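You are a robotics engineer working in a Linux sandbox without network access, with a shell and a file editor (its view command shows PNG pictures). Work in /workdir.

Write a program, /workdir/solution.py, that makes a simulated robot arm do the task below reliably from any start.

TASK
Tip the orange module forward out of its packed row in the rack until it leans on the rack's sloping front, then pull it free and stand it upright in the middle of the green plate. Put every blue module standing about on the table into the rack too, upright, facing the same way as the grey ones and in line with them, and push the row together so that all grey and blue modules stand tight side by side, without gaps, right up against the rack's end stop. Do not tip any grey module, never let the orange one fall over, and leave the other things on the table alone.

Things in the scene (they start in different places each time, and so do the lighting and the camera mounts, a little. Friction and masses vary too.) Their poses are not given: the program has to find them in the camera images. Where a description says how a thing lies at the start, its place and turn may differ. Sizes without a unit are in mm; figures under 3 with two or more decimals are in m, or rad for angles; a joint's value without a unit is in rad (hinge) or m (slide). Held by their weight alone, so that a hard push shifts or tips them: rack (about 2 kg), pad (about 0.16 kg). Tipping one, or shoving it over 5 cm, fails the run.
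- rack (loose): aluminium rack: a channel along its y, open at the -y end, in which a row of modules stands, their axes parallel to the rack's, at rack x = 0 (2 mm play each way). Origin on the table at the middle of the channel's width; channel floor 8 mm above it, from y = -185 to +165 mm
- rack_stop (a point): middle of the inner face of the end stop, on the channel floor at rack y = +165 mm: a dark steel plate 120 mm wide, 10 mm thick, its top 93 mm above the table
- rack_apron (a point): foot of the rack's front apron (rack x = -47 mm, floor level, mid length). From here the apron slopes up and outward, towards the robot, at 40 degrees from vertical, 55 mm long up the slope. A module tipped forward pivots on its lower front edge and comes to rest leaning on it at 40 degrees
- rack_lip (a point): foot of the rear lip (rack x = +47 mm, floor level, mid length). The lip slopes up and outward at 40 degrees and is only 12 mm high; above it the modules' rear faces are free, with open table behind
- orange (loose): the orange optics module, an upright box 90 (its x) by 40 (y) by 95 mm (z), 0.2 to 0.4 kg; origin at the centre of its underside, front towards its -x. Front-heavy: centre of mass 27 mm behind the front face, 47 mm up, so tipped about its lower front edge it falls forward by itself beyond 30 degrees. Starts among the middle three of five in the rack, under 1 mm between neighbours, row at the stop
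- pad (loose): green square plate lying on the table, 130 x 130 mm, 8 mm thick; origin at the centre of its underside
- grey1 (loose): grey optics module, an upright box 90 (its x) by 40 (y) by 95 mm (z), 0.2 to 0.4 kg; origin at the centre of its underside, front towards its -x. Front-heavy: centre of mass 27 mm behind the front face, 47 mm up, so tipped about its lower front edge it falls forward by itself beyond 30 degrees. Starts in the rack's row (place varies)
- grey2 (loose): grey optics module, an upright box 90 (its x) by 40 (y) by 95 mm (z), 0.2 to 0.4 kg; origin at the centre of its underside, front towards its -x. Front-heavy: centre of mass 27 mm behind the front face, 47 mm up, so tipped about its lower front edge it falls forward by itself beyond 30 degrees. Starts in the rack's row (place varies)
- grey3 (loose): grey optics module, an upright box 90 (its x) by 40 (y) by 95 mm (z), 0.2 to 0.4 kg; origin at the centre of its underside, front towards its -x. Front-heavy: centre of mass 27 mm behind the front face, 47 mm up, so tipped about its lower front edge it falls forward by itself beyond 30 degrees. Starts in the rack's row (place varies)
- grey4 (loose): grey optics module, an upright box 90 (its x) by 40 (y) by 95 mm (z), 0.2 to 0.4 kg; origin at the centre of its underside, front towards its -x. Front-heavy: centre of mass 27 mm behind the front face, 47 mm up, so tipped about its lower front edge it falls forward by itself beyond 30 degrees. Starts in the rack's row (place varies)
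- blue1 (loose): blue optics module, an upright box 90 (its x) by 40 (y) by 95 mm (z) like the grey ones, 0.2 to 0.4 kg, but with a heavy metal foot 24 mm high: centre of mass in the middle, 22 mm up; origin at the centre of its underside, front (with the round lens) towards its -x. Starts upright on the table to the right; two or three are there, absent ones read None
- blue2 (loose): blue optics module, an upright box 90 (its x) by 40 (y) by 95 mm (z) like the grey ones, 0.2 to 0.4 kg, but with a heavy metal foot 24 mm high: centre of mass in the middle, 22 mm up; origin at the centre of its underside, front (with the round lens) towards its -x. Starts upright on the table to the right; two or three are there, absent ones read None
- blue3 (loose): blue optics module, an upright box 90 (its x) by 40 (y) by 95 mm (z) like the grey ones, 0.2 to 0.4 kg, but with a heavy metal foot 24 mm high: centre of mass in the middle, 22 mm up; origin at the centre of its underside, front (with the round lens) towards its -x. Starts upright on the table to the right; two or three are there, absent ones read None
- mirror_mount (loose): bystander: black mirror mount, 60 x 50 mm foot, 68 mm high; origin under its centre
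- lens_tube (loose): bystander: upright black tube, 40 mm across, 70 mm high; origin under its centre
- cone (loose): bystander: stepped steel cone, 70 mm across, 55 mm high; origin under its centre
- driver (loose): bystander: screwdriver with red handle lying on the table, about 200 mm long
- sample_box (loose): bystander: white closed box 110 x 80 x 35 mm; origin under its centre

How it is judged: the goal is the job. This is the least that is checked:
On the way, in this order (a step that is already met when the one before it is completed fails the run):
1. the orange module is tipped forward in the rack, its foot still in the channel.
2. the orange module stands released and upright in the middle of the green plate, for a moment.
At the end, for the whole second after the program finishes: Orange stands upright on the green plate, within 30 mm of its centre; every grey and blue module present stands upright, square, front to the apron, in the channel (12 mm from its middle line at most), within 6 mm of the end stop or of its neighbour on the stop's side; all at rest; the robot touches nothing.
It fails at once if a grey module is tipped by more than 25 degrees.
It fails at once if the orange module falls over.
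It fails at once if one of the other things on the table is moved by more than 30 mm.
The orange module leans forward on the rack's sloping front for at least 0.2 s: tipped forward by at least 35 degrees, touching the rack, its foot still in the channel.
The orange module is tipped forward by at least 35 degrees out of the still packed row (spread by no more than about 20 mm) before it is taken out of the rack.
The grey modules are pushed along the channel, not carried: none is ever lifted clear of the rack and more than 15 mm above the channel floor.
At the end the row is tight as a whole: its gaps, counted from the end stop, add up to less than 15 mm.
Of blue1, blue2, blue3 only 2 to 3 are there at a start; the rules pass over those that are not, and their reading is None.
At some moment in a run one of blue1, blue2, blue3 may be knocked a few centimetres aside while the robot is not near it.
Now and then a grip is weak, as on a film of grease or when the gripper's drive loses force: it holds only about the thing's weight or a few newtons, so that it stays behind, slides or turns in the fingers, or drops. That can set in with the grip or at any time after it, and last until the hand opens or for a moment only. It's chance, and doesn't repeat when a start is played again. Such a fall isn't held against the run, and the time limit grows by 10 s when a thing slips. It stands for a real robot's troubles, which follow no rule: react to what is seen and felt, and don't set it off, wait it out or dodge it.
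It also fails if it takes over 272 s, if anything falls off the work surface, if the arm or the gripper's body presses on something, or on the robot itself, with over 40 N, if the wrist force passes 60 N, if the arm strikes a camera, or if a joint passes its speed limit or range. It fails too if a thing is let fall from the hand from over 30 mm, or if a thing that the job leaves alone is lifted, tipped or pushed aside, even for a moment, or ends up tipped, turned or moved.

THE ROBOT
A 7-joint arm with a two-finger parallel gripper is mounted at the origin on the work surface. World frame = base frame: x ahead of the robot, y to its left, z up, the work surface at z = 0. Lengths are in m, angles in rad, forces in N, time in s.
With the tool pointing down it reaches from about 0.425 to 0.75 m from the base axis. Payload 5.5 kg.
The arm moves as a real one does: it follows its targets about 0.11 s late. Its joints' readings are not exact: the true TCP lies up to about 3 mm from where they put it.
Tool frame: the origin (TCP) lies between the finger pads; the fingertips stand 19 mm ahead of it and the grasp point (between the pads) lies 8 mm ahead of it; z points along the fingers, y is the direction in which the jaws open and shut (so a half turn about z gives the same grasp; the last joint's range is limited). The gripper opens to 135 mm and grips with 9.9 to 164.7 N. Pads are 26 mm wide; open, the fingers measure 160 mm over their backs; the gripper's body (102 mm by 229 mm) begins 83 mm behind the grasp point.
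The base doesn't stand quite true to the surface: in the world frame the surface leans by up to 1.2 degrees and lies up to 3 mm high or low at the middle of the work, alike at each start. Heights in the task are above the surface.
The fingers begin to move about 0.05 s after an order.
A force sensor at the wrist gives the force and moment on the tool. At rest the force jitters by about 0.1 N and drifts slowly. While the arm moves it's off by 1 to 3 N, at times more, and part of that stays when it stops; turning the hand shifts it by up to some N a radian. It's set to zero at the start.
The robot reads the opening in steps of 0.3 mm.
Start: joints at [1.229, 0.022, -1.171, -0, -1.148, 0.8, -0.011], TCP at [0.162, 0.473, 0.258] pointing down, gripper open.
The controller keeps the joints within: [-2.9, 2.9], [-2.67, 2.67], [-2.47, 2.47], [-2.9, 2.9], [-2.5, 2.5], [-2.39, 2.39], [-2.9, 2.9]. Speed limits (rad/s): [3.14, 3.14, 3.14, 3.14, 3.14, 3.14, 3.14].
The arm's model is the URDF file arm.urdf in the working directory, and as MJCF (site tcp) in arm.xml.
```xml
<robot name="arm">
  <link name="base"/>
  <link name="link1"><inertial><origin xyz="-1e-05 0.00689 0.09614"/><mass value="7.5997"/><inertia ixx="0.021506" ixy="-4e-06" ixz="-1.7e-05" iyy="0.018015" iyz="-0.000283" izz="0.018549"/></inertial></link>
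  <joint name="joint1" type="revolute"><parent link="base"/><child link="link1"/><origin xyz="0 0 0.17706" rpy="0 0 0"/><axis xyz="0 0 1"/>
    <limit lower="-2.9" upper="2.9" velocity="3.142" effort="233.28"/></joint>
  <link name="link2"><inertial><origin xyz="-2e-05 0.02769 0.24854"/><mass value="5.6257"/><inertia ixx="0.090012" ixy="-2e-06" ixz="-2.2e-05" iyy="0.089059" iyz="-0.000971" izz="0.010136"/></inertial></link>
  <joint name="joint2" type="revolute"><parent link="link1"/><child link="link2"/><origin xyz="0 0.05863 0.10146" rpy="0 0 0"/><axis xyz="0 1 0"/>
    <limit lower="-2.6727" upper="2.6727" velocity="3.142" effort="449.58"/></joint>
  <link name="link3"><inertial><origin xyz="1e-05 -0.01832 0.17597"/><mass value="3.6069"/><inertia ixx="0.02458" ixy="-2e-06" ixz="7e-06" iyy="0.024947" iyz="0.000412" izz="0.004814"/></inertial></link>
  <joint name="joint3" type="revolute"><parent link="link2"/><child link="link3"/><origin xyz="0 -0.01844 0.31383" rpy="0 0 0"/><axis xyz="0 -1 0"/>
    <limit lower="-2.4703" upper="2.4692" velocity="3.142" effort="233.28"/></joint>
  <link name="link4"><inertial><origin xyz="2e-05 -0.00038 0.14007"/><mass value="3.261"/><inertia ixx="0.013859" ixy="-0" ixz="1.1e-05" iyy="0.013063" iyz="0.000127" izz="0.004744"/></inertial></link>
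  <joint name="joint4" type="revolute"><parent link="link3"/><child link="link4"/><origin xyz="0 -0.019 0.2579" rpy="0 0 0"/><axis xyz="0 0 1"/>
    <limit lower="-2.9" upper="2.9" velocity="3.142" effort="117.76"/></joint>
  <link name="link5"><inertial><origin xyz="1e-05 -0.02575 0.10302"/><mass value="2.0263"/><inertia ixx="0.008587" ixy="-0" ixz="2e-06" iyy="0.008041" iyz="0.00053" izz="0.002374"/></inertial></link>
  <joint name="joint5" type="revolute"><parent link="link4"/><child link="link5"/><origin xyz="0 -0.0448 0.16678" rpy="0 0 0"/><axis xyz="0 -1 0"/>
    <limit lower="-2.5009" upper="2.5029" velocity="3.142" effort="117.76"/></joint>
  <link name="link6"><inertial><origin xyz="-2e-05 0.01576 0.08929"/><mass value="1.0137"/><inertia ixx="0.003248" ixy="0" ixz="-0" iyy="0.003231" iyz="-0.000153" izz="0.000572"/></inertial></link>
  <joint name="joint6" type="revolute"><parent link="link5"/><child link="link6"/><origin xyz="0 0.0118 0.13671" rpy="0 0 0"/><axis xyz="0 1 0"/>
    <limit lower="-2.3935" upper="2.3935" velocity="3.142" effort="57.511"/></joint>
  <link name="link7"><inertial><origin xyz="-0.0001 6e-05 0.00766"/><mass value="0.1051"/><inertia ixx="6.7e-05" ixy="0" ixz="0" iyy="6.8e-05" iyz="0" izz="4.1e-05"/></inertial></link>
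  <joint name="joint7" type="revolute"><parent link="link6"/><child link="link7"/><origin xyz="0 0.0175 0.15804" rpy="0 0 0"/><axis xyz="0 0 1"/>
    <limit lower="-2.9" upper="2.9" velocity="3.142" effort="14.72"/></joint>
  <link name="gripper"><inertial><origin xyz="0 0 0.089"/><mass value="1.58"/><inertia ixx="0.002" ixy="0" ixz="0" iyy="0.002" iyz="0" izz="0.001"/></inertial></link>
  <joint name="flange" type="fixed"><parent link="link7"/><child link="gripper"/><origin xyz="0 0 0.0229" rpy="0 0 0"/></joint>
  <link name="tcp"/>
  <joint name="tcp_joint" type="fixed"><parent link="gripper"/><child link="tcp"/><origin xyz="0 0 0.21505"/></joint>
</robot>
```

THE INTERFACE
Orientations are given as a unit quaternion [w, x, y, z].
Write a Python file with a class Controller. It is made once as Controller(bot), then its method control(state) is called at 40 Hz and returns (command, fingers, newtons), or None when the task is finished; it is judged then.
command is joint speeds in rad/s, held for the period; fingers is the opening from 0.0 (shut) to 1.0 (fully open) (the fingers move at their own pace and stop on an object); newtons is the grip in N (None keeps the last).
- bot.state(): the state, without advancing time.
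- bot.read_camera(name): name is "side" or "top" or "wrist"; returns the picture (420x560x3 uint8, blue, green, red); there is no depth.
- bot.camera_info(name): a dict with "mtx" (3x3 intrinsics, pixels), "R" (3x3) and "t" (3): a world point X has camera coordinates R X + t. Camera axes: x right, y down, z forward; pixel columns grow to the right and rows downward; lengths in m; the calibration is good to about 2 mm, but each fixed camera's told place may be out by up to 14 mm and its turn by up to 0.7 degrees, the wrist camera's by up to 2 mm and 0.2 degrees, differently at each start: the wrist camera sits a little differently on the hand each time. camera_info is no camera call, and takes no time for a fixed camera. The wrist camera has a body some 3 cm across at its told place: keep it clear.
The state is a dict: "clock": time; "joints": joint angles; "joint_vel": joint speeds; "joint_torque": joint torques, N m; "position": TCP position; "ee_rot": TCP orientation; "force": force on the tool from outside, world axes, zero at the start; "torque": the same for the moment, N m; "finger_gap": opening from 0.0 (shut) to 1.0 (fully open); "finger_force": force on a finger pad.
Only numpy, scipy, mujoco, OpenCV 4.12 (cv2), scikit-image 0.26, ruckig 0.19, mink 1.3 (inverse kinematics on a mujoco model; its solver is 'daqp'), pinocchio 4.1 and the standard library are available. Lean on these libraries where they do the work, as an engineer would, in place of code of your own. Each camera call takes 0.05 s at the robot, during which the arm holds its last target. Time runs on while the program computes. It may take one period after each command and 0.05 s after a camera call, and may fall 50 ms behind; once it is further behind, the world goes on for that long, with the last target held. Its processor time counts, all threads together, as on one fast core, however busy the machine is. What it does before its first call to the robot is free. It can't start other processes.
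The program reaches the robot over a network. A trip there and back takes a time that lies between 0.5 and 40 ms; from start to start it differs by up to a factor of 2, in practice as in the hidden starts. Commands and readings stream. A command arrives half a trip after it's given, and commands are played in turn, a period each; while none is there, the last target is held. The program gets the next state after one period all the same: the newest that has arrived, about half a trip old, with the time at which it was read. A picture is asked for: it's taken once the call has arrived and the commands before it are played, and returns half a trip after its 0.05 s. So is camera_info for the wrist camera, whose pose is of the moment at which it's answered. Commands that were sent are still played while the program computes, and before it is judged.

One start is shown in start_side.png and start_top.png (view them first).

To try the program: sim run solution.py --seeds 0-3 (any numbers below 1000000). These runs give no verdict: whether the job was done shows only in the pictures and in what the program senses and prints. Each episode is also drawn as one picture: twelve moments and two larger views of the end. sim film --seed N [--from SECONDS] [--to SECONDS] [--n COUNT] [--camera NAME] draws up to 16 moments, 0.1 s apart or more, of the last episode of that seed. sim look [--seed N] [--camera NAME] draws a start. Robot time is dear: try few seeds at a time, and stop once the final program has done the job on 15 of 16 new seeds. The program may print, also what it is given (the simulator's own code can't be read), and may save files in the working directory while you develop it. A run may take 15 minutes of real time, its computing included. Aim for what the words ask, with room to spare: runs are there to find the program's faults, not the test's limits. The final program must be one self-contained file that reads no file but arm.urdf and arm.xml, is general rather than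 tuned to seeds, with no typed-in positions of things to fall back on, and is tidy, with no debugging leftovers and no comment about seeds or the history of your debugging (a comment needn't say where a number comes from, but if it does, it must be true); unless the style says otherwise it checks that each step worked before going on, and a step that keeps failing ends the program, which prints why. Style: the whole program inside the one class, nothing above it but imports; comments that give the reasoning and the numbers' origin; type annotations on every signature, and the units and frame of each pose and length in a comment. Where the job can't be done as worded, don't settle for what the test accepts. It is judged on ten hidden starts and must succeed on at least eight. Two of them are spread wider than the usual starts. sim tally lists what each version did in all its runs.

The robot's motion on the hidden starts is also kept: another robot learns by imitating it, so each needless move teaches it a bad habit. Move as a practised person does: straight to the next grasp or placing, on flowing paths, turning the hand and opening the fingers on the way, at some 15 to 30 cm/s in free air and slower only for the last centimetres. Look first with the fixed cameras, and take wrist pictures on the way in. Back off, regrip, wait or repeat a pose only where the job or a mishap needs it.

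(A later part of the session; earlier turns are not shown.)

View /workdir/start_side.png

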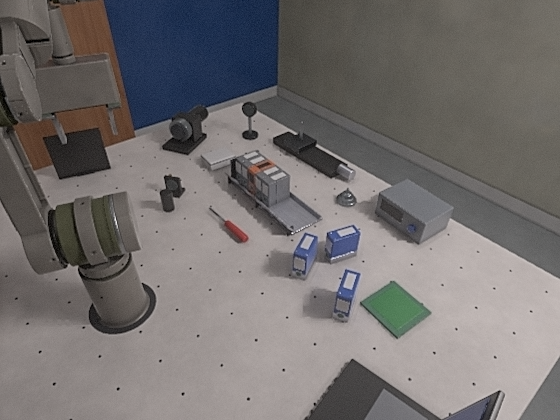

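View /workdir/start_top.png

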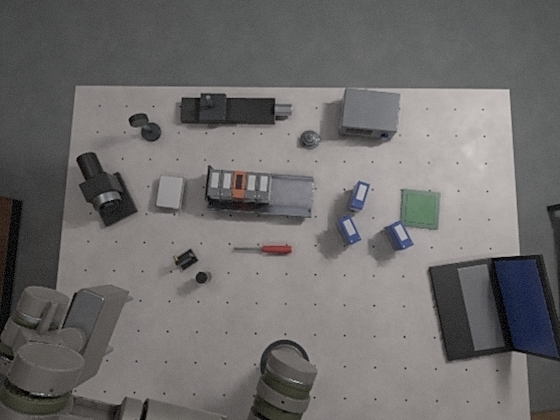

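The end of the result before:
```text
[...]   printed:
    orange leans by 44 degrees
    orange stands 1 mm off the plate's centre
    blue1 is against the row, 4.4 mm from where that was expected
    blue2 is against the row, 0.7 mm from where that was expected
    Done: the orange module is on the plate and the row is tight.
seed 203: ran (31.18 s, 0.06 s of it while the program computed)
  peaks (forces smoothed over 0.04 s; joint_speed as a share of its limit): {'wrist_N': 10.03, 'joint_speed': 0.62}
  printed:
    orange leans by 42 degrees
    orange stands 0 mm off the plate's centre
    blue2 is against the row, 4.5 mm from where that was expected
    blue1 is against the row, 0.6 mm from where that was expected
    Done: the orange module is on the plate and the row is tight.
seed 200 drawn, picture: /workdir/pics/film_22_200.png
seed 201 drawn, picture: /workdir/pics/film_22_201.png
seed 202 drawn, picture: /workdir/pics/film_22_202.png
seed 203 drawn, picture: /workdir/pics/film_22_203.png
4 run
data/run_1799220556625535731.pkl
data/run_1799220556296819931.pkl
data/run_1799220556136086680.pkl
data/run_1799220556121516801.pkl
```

```bash
cd /workdir && cat solution.py
```

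```bash
cd /workdir && ls -t pics | head -8; sim tally; ls -t data | head
```

View /workdir/pics/film_22_201.png

```text
from __future__ import annotations

import itertools
from collections import Counter, deque
from typing import Any, Callable, Generator, Iterator, NamedTuple

import cv2
import mink
import mujoco
import numpy as np
import ruckig
from scipy.optimize import linear_sum_assignment
from scipy.spatial.transform import Rotation


class Controller:
    """Takes the orange module out of the rack and closes the row with the blue ones.

    Shut fingers tip the orange module from behind; it is then taken by its sides,
    which the tipping has freed. A blue module is taken by its front and rear, so no
    finger comes between it and the row, and the one grasp both places it and pushes
    the row up to the stop.

    Units are m, rad, s and N. Unless a comment names another frame, everything is in
    the table frame: the world frame moved so that z = 0 is the work surface. The row
    frame is that of the module at the end stop: -x to the apron, +y to the stop.
    A "pose" is a 4x4 matrix. A "hand" is (x, y, z, yaw, tilt) of the TCP: at yaw 0 the
    jaws open along y and the camera is on the -x side; tilt turns the hand about the
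    jaw axis, from pointing down, and leans it to the camera's side when positive.
    The job is a generator that yields once per control period.
    """

    class Mishap(Exception):
        """A step did not work; the job backs off and takes it up again."""

    class View(NamedTuple):
        """A picture, ready to measure in."""
        # Grey levels. Under a colour's name: how much of it there is. Under "white" and
        # "black": brightness, signed so that a label of that shade is low.
        contrast: dict[str, np.ndarray]
        usable: np.ndarray               # 1 where the gripper does not hide the scene
        mtx: np.ndarray                  # intrinsics, pixels
        camera: np.ndarray               # pose of the camera
        tool: np.ndarray                 # pose of the TCP when the picture was taken

    class Move(NamedTuple):
        """One stroke of the hand. Strokes that overlap in time add up to a curve."""
        start: float                          # s of commanded time
        progress: ruckig.Trajectory           # runs from 0 to 1
        path: Callable[[float], np.ndarray]   # progress -> hand, less the hand at the end

    class Grasp(NamedTuple):
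        """How to take a module, and where it goes."""
        name: str
        hand: np.ndarray
        width: float              # m between the pads when they hold it
        spot: np.ndarray | None   # pose to stand it at; None for the end of the row

    PERIOD = 0.025  # s

    # The surface in the world frame, the same at every start: its height (m) under
    # the base axis and its slopes along x and y. Measured by touching it at four
    # places; the table's hole pattern in the wrist camera gave the same slopes.
    SURFACE = (0.0009, -0.0043, 0.0111)

    # From the task sheet, m. Module sizes are in the module's frame.
    SIZE = np.array([0.090, 0.040, 0.095])
    FOOT = 0.024       # height of a blue module's bare metal foot
    BALANCE = -0.018   # x of the orange module's centre of mass
    FLOOR = 0.008      # height of the channel floor, and of the plate
    PLATE = 0.130      # side of the plate
    OPENING = 0.135    # of the gripper
    TIP = 0.019        # fingertips ahead of the TCP
    PAD = 0.008        # grasp point ahead of the TCP
    REACH = 0.75       # of the arm, from the base axis
    LEAN = np.radians(40)  # rad, the apron's slope

    AHEAD = np.array([0.5, 0.0, 0.0])  # m; fixed cameras are searched for REACH all round it
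    DOWN = np.array([0.0, 0.0, -1.0])

    # Labels in the module's frame, as centre and two half sides (m), measured in
    # rectified wrist pictures. The top label is off centre, which tells front from rear.
    TOP_LABEL = np.array([[0.008, 0, 0.095], [0.025, 0, 0], [0, 0.011, 0]])
    FRONT_LABEL = np.array([[-0.0453, 0, 0.062], [0, 0, 0.020], [0, 0.015, 0]])

    FAST = 0.28    # m/s in free air
    SLIDE = 0.06   # m/s along the channel
    GRIP = 22.0    # N: ample for 0.4 kg, yet a jammed module should slip before the wrist's 60 N
    CARRY = 0.128  # m, underside of a carried module: 25 mm above the tallest thing passed
    HOVER = 0.19   # m, TCP height from which a standing module is seen clear of the fingers
    SPARE = 0.008  # m between each open finger and the module
    CELL = 0.002   # m per pixel of a plan view
    TINTED = 20    # grey levels of colour: measured about 10 on grey, 30 on the palest blue
    TRIES = 8      # attempts on one module before the program gives up

    def __init__(self, bot: Any) -> None:
        self.bot = bot
        model = mujoco.MjModel.from_xml_path("arm.xml")
        self.arm = mink.Configuration(model)
        self.limits = [mink.ConfigurationLimit(model, min_distance_from_limits=0.04)]
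        self.tcp_task = mink.FrameTask("tcp", "site", position_cost=1.0, orientation_cost=0.5)
        # The spare freedom keeps the elbow from folding up when the hand leans inwards.
        self.posture_task = mink.PostureTask(model, np.array([0, 1, 3, 3, 1, 1, 0]) * 2e-3)
        height, slope_x, slope_y = self.SURFACE
        self.to_world = self._pose([0, 0, height], [slope_y, -slope_x, 0])
        self.to_table = np.linalg.inv(self.to_world)
        self.outlines = {key: self._outline(key) for key in ("orange", "blue", "white", "black")}

        self.state = bot.state()
        self.arm.update(self.state["joints"])
        self.posture_task.set_target(self.state["joints"])
        self.joints = np.array(self.state["joints"])  # the arm's target, rad
        # Read while the arm is at rest, so that later pictures need no second call.
        wrist = bot.camera_info("wrist")
        self.wrist_mtx = np.array(wrist["mtx"])
        self.mount = np.linalg.inv(self._tool(self.state)) @ self._camera(wrist)  # tool frame
        self.top_shift = np.zeros(3)  # m, corrects the top camera's told place

        self.time = 0.0                                  # s of commands given so far
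        self.pace = 1.0                                  # how fast that time runs
        self.goal = self._hand(self._tool(self.state))   # hand once all strokes have ended
        self.moves: list[Controller.Move] = []
        self.give = np.zeros((3, 0))   # columns: unit vectors along which the hand yields
        self.idle = np.zeros(3)        # N, the force reading when it began to yield
        self.forces: deque[np.ndarray] = deque(maxlen=20)  # N, the last half second
        self.opening = self.OPENING    # m, as ordered

        self.modules: dict[str, np.ndarray] = {}   # poses of "orange", "blue1", ...
        self.homes: list[np.ndarray] = []          # where blue ones stood: free of bystanders
        self.plate = np.eye(4)                     # pose of the middle of its top
        self.row: np.ndarray | None = None         # pose of the module at the end stop
        self.end = 0.0                             # m, row frame: y of the row's last module
        self.lost: set[str] = set()                # modules that have to be searched for
        self.done: list[str] = []                  # modules in place, in order
        self.held: Controller.Grasp | None = None
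        self.in_hand = np.eye(4)                   # pose of the held module, tool frame
        self.job = self._job()

    def control(self, state: dict[str, Any]) -> tuple[np.ndarray, float, float] | None:
        """Advances the job by one period and turns the commanded hand into joint speeds."""
        self.state = state
        self.forces.append(np.array(state["force"]))
        try:
            next(self.job)
        except StopIteration:
            return None
        # Yielding 0.01 mm per N and period relieves 15 N/mm in 0.2 s, which is slower than
        # the loop's delay and so stable. The first 1.5 N may be the sensor's error.
        force = (self.forces[-1] - self.idle) @ self.give
        self.goal[:3] += self.give @ (force - np.clip(force, -1.5, 1.5)) * 1e-5
        self.time += self.PERIOD * self.pace
        self.moves = [m for m in self.moves if self.time < m.start + m.progress.duration]
        target = self.to_world @ self._tool_at(self._commanded())
        self.tcp_task.set_target(mink.SE3.from_matrix(target))
        for _ in range(2):
            step = mink.solve_ik(self.arm, [self.tcp_task, self.posture_task], 1.0, "daqp",
                                 damping=1e-4, limits=self.limits)
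            self.arm.integrate_inplace(step, 1.0)
        speeds = (self.arm.q - self.joints) / self.PERIOD
        # Where a joint would pass 2.2 rad/s (its limit is 3.14) the strokes' clock slows
        # down, which keeps the hand on its path.
        load = max(np.abs(speeds).max() / 2.2, 0.9)
        self.pace = float(np.clip(self.pace / load, 0.2, 1.0))
        speeds /= max(load / 1.15, 1.0)
        self.joints += speeds * self.PERIOD
        return speeds, self.opening / self.OPENING, self.GRIP

    # ------------------------------------------------------------------ the job

    def _job(self) -> Iterator[None]:
        """Works on one unfinished module after another, from whatever state it is in."""
        try:
            self._survey()
        except self.Mishap as mishap:
            print(f"Stopped: {mishap}.")
            return
        tries: Counter[str] = Counter()
        name, reviewed = "orange", False
        while name is not None:
            tries[name] += 1
            try:
                if self.held is None:
                    yield from self._fetch(name)
                if self.held is not None:
                    yield from self._seat(name) if self.held.spot is None else self._stand(name)
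            except self.Mishap as mishap:
                print(f"{self.state['clock']:.1f} s, {name}: {mishap}")
                yield from self._back_off()
            if name not in self.done and tries[name] >= self.TRIES:
                yield from self._rest()
                print(f"Stopped: {name} is not in place after {self.TRIES} attempts.")
                return
            if name in self.done:
                if len(self.done) == len(self.modules):
                    yield from self._rest()
                    if not reviewed:
                        self._review()
                    reviewed = True
                name = self._choose()
        print("Done: the orange module is on the plate and the row is tight.")

    def _choose(self) -> str | None:
        """The orange module first; then the nearest blue one with room for the fingers."""
        left = [name for name in self.modules if name not in self.done]
        return min(left, default=None, key=lambda name: (
            name != "orange",
            not self._in_channel(self.modules[name]),
            self._row_grasp(name, self.modules[name]) is None,
            np.linalg.norm(self.modules[name][:2, 3] - self.goal[:2])))

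    def _fetch(self, name: str) -> Iterator[None]:
        """Goes to a module and grips it; the orange one is first tipped out of the row."""
        if name in self.lost:
            yield from self._search(name)
        if name == "orange" and self._on_plate(self.modules[name]):
            self.done.append(name)
            return
        if name == "orange" and (self.row is None or self._packed(self.modules[name])):
            yield from self._tip()
        elif self._upright(self.modules[name]):
            yield from self._sight(name)
        grasp = self._plan(name)
        if self._upright(self.modules[name]):
            self.opening = grasp.width + 2 * self.SPARE
            yield from self._swoop(grasp.hand, grace=0.45, lead=0.0)
        else:
            grasp = yield from self._enter_slanted(grasp)
        yield from self._grip(grasp)

    def _tip(self) -> Iterator[None]:
        """Pushes the orange module's rear with shut fingers until it falls on the apron.
        Shut, they are 25 mm thick and so pass between its neighbours."""
        # m: they come down 8 mm behind it, to 23 mm below its top. So high up, a third of
        # its weight tips it.
        gap, height = 0.008, 0.072
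        above = self._finger(self.modules["orange"], gap, height, 0.0)
        above[2] = self.HOVER + 0.03  # from here the camera takes in the whole row
        yield from self._travel(above, 0.0, lead=0.28)
        if self.row is None:
            self._read_row(self._look("wrist"))
        module = self._slot(self._in_row(self.modules["orange"])[1])
        yield from self._swoop(self._finger(module, gap, height, 0.0), grace=0.55, lead=0.25)
        yield from self._go(self._finger(module, 0.0, height, 0.0), 0.04, lead=0.22)
        # The finger follows the rear face round the pivot, creeping up it so that friction
        # helps the tipping. Past 30 degrees the module falls; 37 frees a pinched one too.
        self._start(lambda s: self._finger(module, 0.0, height + 0.008 * s, np.radians(37) * s), 0.08)
        self.modules["orange"] = self._tipped(module, self.LEAN)
        yield from self._until(0.2)
        yield from self._go(self._finger(module, 0.0, self.SIZE[2] + 0.022, self.LEAN), lead=0.3)

    def _finger(self, module: np.ndarray, gap: float, height: float, angle: float) -> np.ndarray:
        """The hand whose fingertips' edge is gap (m) behind a module's rear face, height (m)
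        up it, once the module is tipped by angle. The hand leans half as far, so that
        only this edge touches."""
        hand = np.r_[0, 0, 0, self._yaw(module), angle / 2]
        edge = self._tool_at(hand)[:3, :3] @ [0.013, 0, self.TIP]  # pads are 26 mm wide
        hand[:3] = self._place(self._tipped(module, angle), [self.SIZE[0] / 2 + gap, 0, height]) - edge
        return hand

    def _sight(self, name: str) -> Iterator[None]:
        """Heads for a standing module, and on the way in measures it and its neighbours
        of the same colour: any of them may have been knocked."""
        grasp = self._plan(name)
        above = np.r_[grasp.hand[:2], self.HOVER, grasp.hand[3:]]
        yield from self._travel(above, grasp.width + 2 * self.SPARE, lead=0.3)
        view = self._look("wrist")
        if name in self._read_standing(view, self._colour(name), self.modules[name]):
            self.lost.add(name)
            raise self.Mishap("it is not standing where it was last seen")

    def _enter_slanted(self, grasp: Controller.Grasp) -> Generator[None, None, Controller.Grasp]:
        """Brings the fingers round a leaning or lying module; returns the grasp as made."""
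        name, colour = grasp.name, self._colour(grasp.name)
        standoff = 0.058  # m back along the fingers, where their tips are 2 cm off the module
        before, opening = self._backed(grasp.hand, standoff), grasp.width + 2 * self.SPARE
        if np.linalg.norm(before[:3] - self.goal[:3]) > 0.1 or abs(before[3] - self.goal[3]) > 0.2:
            yield from self._travel(np.r_[before[:2], self.HOVER, before[3:]], opening, lead=0.25)
< truncated lines 278-1042 >
...r in cv2.findContours(mask, cv2.RETR_LIST, cv2.CHAIN_APPROX_SIMPLE)[0]:
                # m^2, negative for a hole. The contour runs just inside the 50 x 22 mm label.
                area = cv2.contourArea(contour, oriented=True) * -self.CELL ** 2
                if 5e-4 < area < 15e-4:
                    middle, sides, angle = cv2.minAreaRect(contour)
                    width, length = np.sort(sides) * self.CELL
                    error = max(abs(length - 0.049), abs(width - 0.021))
                    if error < 0.006 and area > 0.7 * length * width:
                        point = centre + np.r_[np.array(middle) * self.CELL - radius, 0]
                        patches.append((error, point, np.radians(angle + 90 * (sides[0] < sides[1]))))
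        labels: list[tuple[np.ndarray, float]] = []
        for _, point, yaw in sorted(patches, key=lambda patch: patch[0]):
            if all(np.linalg.norm(point - other) > 0.015 for other, _ in labels):
                labels.append((point, yaw))
        return labels

    def _green(self, view: Controller.View, around: np.ndarray, radius: float) -> np.ndarray | None:
        """Outline (m, x and y) of what is seen of the plate within radius (m), if anything."""
        centre = np.r_[around[:2], self.FLOOR]
        plan = self._plan_view(view, "green", centre, radius)
        # The table stays under 5 grey levels of green; the plate has 13 on its dull rim
        # and 40 in the middle, which glare can bring down to 15.
        mask = cv2.morphologyEx(np.uint8(plan > 6), cv2.MORPH_OPEN, np.ones((3, 3), np.uint8))
        contours = cv2.findContours(mask, cv2.RETR_EXTERNAL, cv2.CHAIN_APPROX_SIMPLE)[0]
        pieces = sorted((np.float32(centre[:2] + contour[:, 0] * self.CELL - radius)
                         for contour in contours), key=cv2.contourArea, reverse=True)
        if not pieces or cv2.contourArea(pieces[0]) < 0.1 * self.PLATE ** 2:
            return None
        # A module on or before the plate can cut it in two.
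        return np.vstack([piece for piece in pieces if cv2.contourArea(piece) > 0.02 * self.PLATE ** 2
                          and np.linalg.norm(piece.mean(axis=0) - pieces[0].mean(axis=0)) < self.PLATE])

    def _mask(self, view: Controller.View, name: str) -> np.ndarray:
        """Pixels of a module's colour, less those of the others known to have it."""
        colour = self._colour(name)
        # Relative to the brightness, so that parts in shadow count too.
        mask = np.uint8(view.contrast[colour] > 0.16 * view.contrast["black"] + 6) & view.usable
        for other, pose in self.modules.items():
            corners = self._place(pose, self._corners(0.0) * [1.08, 1.18, 1.03])  # 3 mm wider
            ahead = ((corners - view.camera[:3, 3]) @ view.camera[:3, 2]).min() > 0.02
            if other != name and self._colour(other) == colour and ahead:
                outline = self._project(view, corners)
                cv2.fillConvexPoly(mask, cv2.convexHull(np.int32(outline)), 0)
        return mask

    def _draw(self, view: Controller.View, colour: str, pose: np.ndarray) -> np.ndarray:
        """The pixels that a module at a pose would colour."""
        def fill(points: np.ndarray, value: int) -> None:
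            outline = np.int32(np.round(self._project(view, self._place(pose, points))))
            cv2.fillConvexPoly(drawn, cv2.convexHull(outline), value)

        drawn = np.zeros_like(view.usable)
        eye = self._place(np.linalg.inv(pose), view.camera[:3, 3])
        foot = self.FOOT * (colour == "blue")
        fill(self._corners(foot), 1)
        if colour == "blue" and eye[2] < foot:
            fill(self._corners(0.0) * [1, 1, foot / self.SIZE[2]], 0)
        for (centre, u, v), shown in ((self.TOP_LABEL, eye[2] > self.SIZE[2]),
                                      (self.FRONT_LABEL, eye[0] < -self.SIZE[0] / 2)):
            if shown:
                fill(centre + np.array([u + v, u - v, -u - v, v - u]), 0)
        return drawn & view.usable

    @staticmethod
    def _overlap(one: np.ndarray, other: np.ndarray) -> float:
        """Intersection over union of two masks."""
        return cv2.countNonZero(one & other) / max(cv2.countNonZero(one | other), 1)

    @staticmethod
    def _middle(mask: np.ndarray) -> np.ndarray:
        """Centroid of a mask, pixels."""
        left, top, width, height = cv2.boundingRect(mask)
        moments = cv2.moments(mask[top:top + height, left:left + width], binaryImage=True)
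        return np.array([moments["m10"], moments["m01"]]) / moments["m00"] + [left, top]

    @staticmethod
    def _under(view: Controller.View, pixel: np.ndarray, height: float) -> np.ndarray:
        """The point (m) at a height that is seen at a pixel."""
        ray = view.camera[:3, :3] @ np.linalg.solve(view.mtx, np.r_[pixel, 1])
        return view.camera[:3, 3] + ray * (height - view.camera[2, 3]) / ray[2]

    def _outline(self, colour: str) -> np.ndarray:
        """Points on a module's edges, in its frame. Each has five vectors: its place (m),
        the edge's direction, the way to the coloured side, its face's normal, and the
        normal of the face across the edge (zero if that face is not of the same colour).
        "white" and "black" stand for the top label alone."""
        faces = [(self.TOP_LABEL, True)]
        if colour in ("orange", "blue"):
            low, high = self._corners(self.FOOT * (colour == "blue"))[[0, -1]]
            half = np.diag((high - low) / 2 - 0.0004)  # the edges are rounded
            faces.append((self.FRONT_LABEL, True))
            for axis, sign in itertools.product(range(3), (1, -1)):
                if colour == "orange" or (axis, sign) != (2, -1):
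                    faces.append(([(low + high) / 2 + sign * half[axis],
                                   sign * half[axis - 2], half[axis - 1]], False))
        points = []
        for (centre, u, v), is_label in faces:
            normal = np.cross(u, v) / np.linalg.norm(np.cross(u, v))
            for out, along in ((u, v), (-u, v), (v, u), (-v, u)):
                outward, length = out / np.linalg.norm(out), np.linalg.norm(along)
                bare = is_label or (colour == "blue" and outward[2] < 0)
                for s in np.linspace(-0.85, 0.85, round(length / 0.0025)):
                    points.append([centre + out + s * along, along / length,
                                   outward if is_label else -outward, normal, outward * (not bare)])
        return np.array(points)

    def _fit(self, view: Controller.View, colour: str, pose: np.ndarray, freedom: str,
             reach: int) -> tuple[np.ndarray, float]:
        """Moves a module's pose until its edges lie on the picture's, searching reach
        pixels to each side. Returns the pose and the share of the edge points matched.
        freedom says how it may turn: "shift" not at all, "upright" about z, "held" about
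        the jaw axis, "free" in any way."""
        axes = {"shift": np.zeros((3, 0)), "upright": np.eye(3)[:, 2:],
                "held": view.tool[:3, 1:2], "free": np.eye(3)}[freedom]
        place, along, inward, normal, across = self.outlines[colour].transpose(1, 0, 2)
        pose, match = pose.copy(), 0.0
        for span in (reach, reach, max(reach // 2, 3), 3, 3):
            sight = self._place(np.linalg.inv(pose), view.camera[:3, 3]) - place
            sight /= np.linalg.norm(sight, axis=1, keepdims=True)
            shown = ((normal * sight).sum(1) > 0.12) & ((across * sight).sum(1) <= 0.02)
            points = self._place(pose, place[shown])
            pixels = self._project(view, points)
            # How each pixel moves with its point, pixels per m.
            slopes = np.stack([self._project(view, points + 1e-4 * axis) - pixels
                               for axis in np.eye(3)], axis=2) / 1e-4
            tangents = np.einsum("nij,nj->ni", slopes, along[shown] @ pose[:3, :3].T)
            length = np.linalg.norm(tangents, axis=1)  # an edge seen end-on counts for little
            normals = tangents[:, ::-1] * [1, -1] / length[:, None]
            gradients = np.einsum("ni,nij->nj", normals, slopes)
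            side = np.sign((gradients * (inward[shown] @ pose[:3, :3].T)).sum(1))[:, None]
            offsets, strength = self._edges(view, colour, pixels, normals * side, span)
            seen = strength >= 0
            # Grey levels per pixel. Colour is blurred, but less noisy than brightness.
            edge = strength > (2 if colour in ("orange", "blue") else 4)
            if edge.sum() < 10:
                return pose, 0.0
            match = length[edge & (np.abs(offsets) < 1.5)].sum() / length[seen].sum()
            pivot = points[edge].mean(axis=0)
            gradients, offsets = (gradients * side)[edge], offsets[edge]
            jacobian = np.c_[gradients, np.cross(points[edge] - pivot, gradients) @ axes]
            # Damped, so that what the picture leaves open stays as it was: a step of
            # 2 mm or 0.05 rad weighs like one point that is a pixel out.
            damping = np.diag(np.r_[[1 / 0.002] * 3, [1 / 0.05] * axes.shape[1]] ** 2)
            step = np.zeros(jacobian.shape[1])
            for scale in (span, span / 3, span / 6):  # pixels; wrong edges weigh ever less
                misfit = (offsets - jacobian @ step) / scale
                weighted = jacobian.T * (length / length.max())[edge] / (1 + misfit ** 2)
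                step = np.linalg.solve(weighted @ jacobian + damping, weighted @ offsets)
            pose = self._pose(pivot + step[:3], axes @ step[3:]) @ self._pose(-pivot, [0, 0, 0]) @ pose
        return pose, match

    def _edges(self, view: Controller.View, colour: str, pixels: np.ndarray, normals: np.ndarray,
               span: int) -> tuple[np.ndarray, np.ndarray]:
        """Along each normal, the offset (pixels) and steepness of the best rise in
        contrast within span pixels. The steepness is -1 where the point is hidden."""
        if len(pixels) == 0:
            return np.zeros(0), np.zeros(0)
        steps = np.arange(-span - 2, span + 3)
        grid = np.float32(pixels[:, None] + steps[:, None] * normals[:, None])
        profile = cv2.remap(view.contrast[colour], grid, None, cv2.INTER_LINEAR)
        usable = cv2.remap(view.usable, grid, None, cv2.INTER_NEAREST)
        rise = (profile[:, 2:] - profile[:, :-2]) / 2 * (usable[:, 2:] & usable[:, :-2])
        best = 1 + np.argmax(rise[:, 1:-1] / (1 + (steps[2:-2] / span) ** 2), axis=1)
        left, peak, right = (rise[np.arange(len(rise)), best + k] for k in (-1, 0, 1))
        fine = np.clip((right - left) / np.maximum(2 * (2 * peak - left - right), 1e-3), -1, 1)
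        return steps[best + 1] + fine, np.where(usable[:, span + 2], np.maximum(peak, 0), -1)

    # ------------------------------------------------------------------ geometry

    @staticmethod
    def _pose(position: Any, rotation: Any) -> np.ndarray:
        """Pose from a position (m) and a rotation vector (rad)."""
        pose = np.eye(4)
        pose[:3, :3], pose[:3, 3] = cv2.Rodrigues(np.array(rotation, float))[0], position
        return pose

    @staticmethod
    def _place(pose: np.ndarray, points: Any) -> np.ndarray:
        """Points (m) given in a pose's own frame, in the frame that the pose is in."""
        return np.asarray(points) @ pose[:3, :3].T + pose[:3, 3]

    @staticmethod
    def _lattice(low: Any, high: Any) -> np.ndarray:
        """Points that fill a box between two corners (m), at most 15 mm apart."""
        lines = [np.linspace(a, b, 2 + int((b - a) / 0.015)) for a, b in zip(low, high)]
        return np.stack(np.meshgrid(*lines), axis=-1).reshape(-1, 3)

    @staticmethod
    def _yaw(pose: np.ndarray) -> float:
        """Heading of a pose's x axis, rad."""
        return float(np.arctan2(pose[1, 0], pose[0, 0]))

    @staticmethod
    def _upright(module: np.ndarray) -> bool:
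        """Whether a module stands, give or take a picture's error."""
        return bool(module[2, 2] > np.cos(np.radians(6)))

    @staticmethod
    def _apart(one: np.ndarray, other: np.ndarray) -> float:
        """Level distance between two poses, m."""
        return float(np.linalg.norm(one[:2, 3] - other[:2, 3]))

    @staticmethod
    def _colour(name: str) -> str:
        """Of the module with a name."""
        return name.rstrip("0123456789")

    @staticmethod
    def _shade(colour: str) -> str:
        """Of the labels on a module of a colour."""
        return "black" if colour == "orange" else "white"

    def _corners(self, bottom: float) -> np.ndarray:
        """Corners (m, module frame) of the module above a height, lowest first."""
        x, y, z = self.SIZE
        return np.array(list(itertools.product((-x / 2, x / 2), (-y / 2, y / 2), (bottom, z))))

    def _lowest(self, module: np.ndarray) -> float:
        """Height of a module's lowest corner, m."""
        return float(self._place(module, self._corners(0.0))[:, 2].min())

    def _tipped(self, module: np.ndarray, angle: float) -> np.ndarray:
        """A module's pose after tipping forward about its lower front edge."""
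        edge = np.array([-self.SIZE[0] / 2, 0, 0])
        return module @ self._pose(edge, [0, -angle, 0]) @ self._pose(-edge, [0, 0, 0])

    def _project(self, view: Controller.View, points: np.ndarray) -> np.ndarray:
        """Pixels at which points (m) appear."""
        rays = (points - view.camera[:3, 3]) @ view.camera[:3, :3] @ view.mtx.T
        return rays[..., :2] / rays[..., 2:]

    def _camera(self, info: dict[str, Any]) -> np.ndarray:
        """Pose of a camera from its calibration."""
        to_camera = np.eye(4)
        to_camera[:3, :3], to_camera[:3, 3] = info["R"], info["t"]
        return self.to_table @ np.linalg.inv(to_camera)

    def _tool(self, state: dict[str, Any]) -> np.ndarray:
        """Pose of the TCP in a state."""
        rotation = Rotation.from_quat(np.roll(state["ee_rot"], -1)).as_rotvec()
        return self.to_table @ self._pose(state["position"], rotation)

    def _tool_at(self, hand: np.ndarray) -> np.ndarray:
        """Pose of the TCP for a hand."""
        return self._pose(hand[:3], [0, 0, hand[3]]) @ self._pose([0, 0, 0], [0, np.pi - hand[4], 0])

    @staticmethod
    def _hand(tool: np.ndarray) -> np.ndarray:
        """The hand for a TCP pose, its yaw within half a turn of joint 7's middle."""
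        bearing = np.arctan2(tool[1, 3], tool[0, 3])
        yaw = bearing + (np.arctan2(-tool[0, 1], tool[1, 1]) - bearing + np.pi) % (2 * np.pi) - np.pi
        tilt = np.arctan2(tool[:2, 2] @ [np.cos(yaw), np.sin(yaw)], -tool[2, 2])
        return np.r_[tool[:3, 3], yaw, tilt]

    def _backed(self, hand: np.ndarray, distance: float) -> np.ndarray:
        """A hand drawn back along its fingers by distance (m)."""
        return np.r_[self._place(self._tool_at(hand), [0, 0, -distance]), hand[3:]]
```

```text
film_22_203.png
film_22_202.png
film_22_201.png
film_22_200.png
film_18_6.png
film_17_10.png
film_17_9.png
film_15_8.png
version 1, dev/probe0.py: 2 runs, on seeds 0-1; peak wrist force 0 N, highest fall 0 mm, largest shift of a thing to be left alone 0 mm
version 2, dev/probe1.py: 1 runs, on seeds 0; peak wrist force 28 N, highest fall 0 mm, largest shift of a thing to be left alone 0 mm
version 3, dev/logged.py: 1 runs, on seeds 0; peak wrist force 47 N, highest fall 5 mm, largest shift of a thing to be left alone 0 mm
version 4, dev/logged.py: 1 runs, on seeds 0; peak wrist force 18 N, highest fall 42 mm, largest shift of a thing to be left alone 0 mm
version 5, dev/logged.py: 1 runs, on seeds 1; peak wrist force 10 N, highest fall 0 mm, largest shift of a thing to be left alone 0 mm
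version 6, dev/logged.py: 4 runs, on seeds 3,5,12-13; peak wrist force 21 N, highest fall 2 mm, largest shift of a thing to be left alone 0 mm
version 7, dev/logged.py: 2 runs, on seeds 6-7; peak wrist force 8 N, highest fall 84 mm, largest shift of a thing to be left alone 0 mm
version 8, dev/logged.py: 3 runs, on seeds 6-8; peak wrist force 15 N, highest fall 76 mm, largest shift of a thing to be left alone 0 mm
version 9, dev/logged.py: 2 runs, on seeds 9-10; peak wrist force 21 N, highest fall 1 mm, largest shift of a thing to be left alone 0 mm
version 10, dev/logged.py: 1 runs, on seeds 6; peak wrist force 16 N, highest fall 72 mm, largest shift of a thing to be left alone 17 mm
version 11, dev/logged.py: 4 runs, on seeds 200-203; peak wrist force 12 N, highest fall 0 mm, largest shift of a thing to be left alone 0 mm
The program as it stands hasn't run.
run_1799220556625535731.pkl
run_1799220556296819931.pkl
run_1799220556136086680.pkl
run_1799220556121516801.pkl
run_1799220259365240679.pkl
run_1799220096306845478.pkl
run_1799220096407619472.pkl
run_1799218082520227829.pkl
p1.pkl
p0_1799216317480136253.pkl
```

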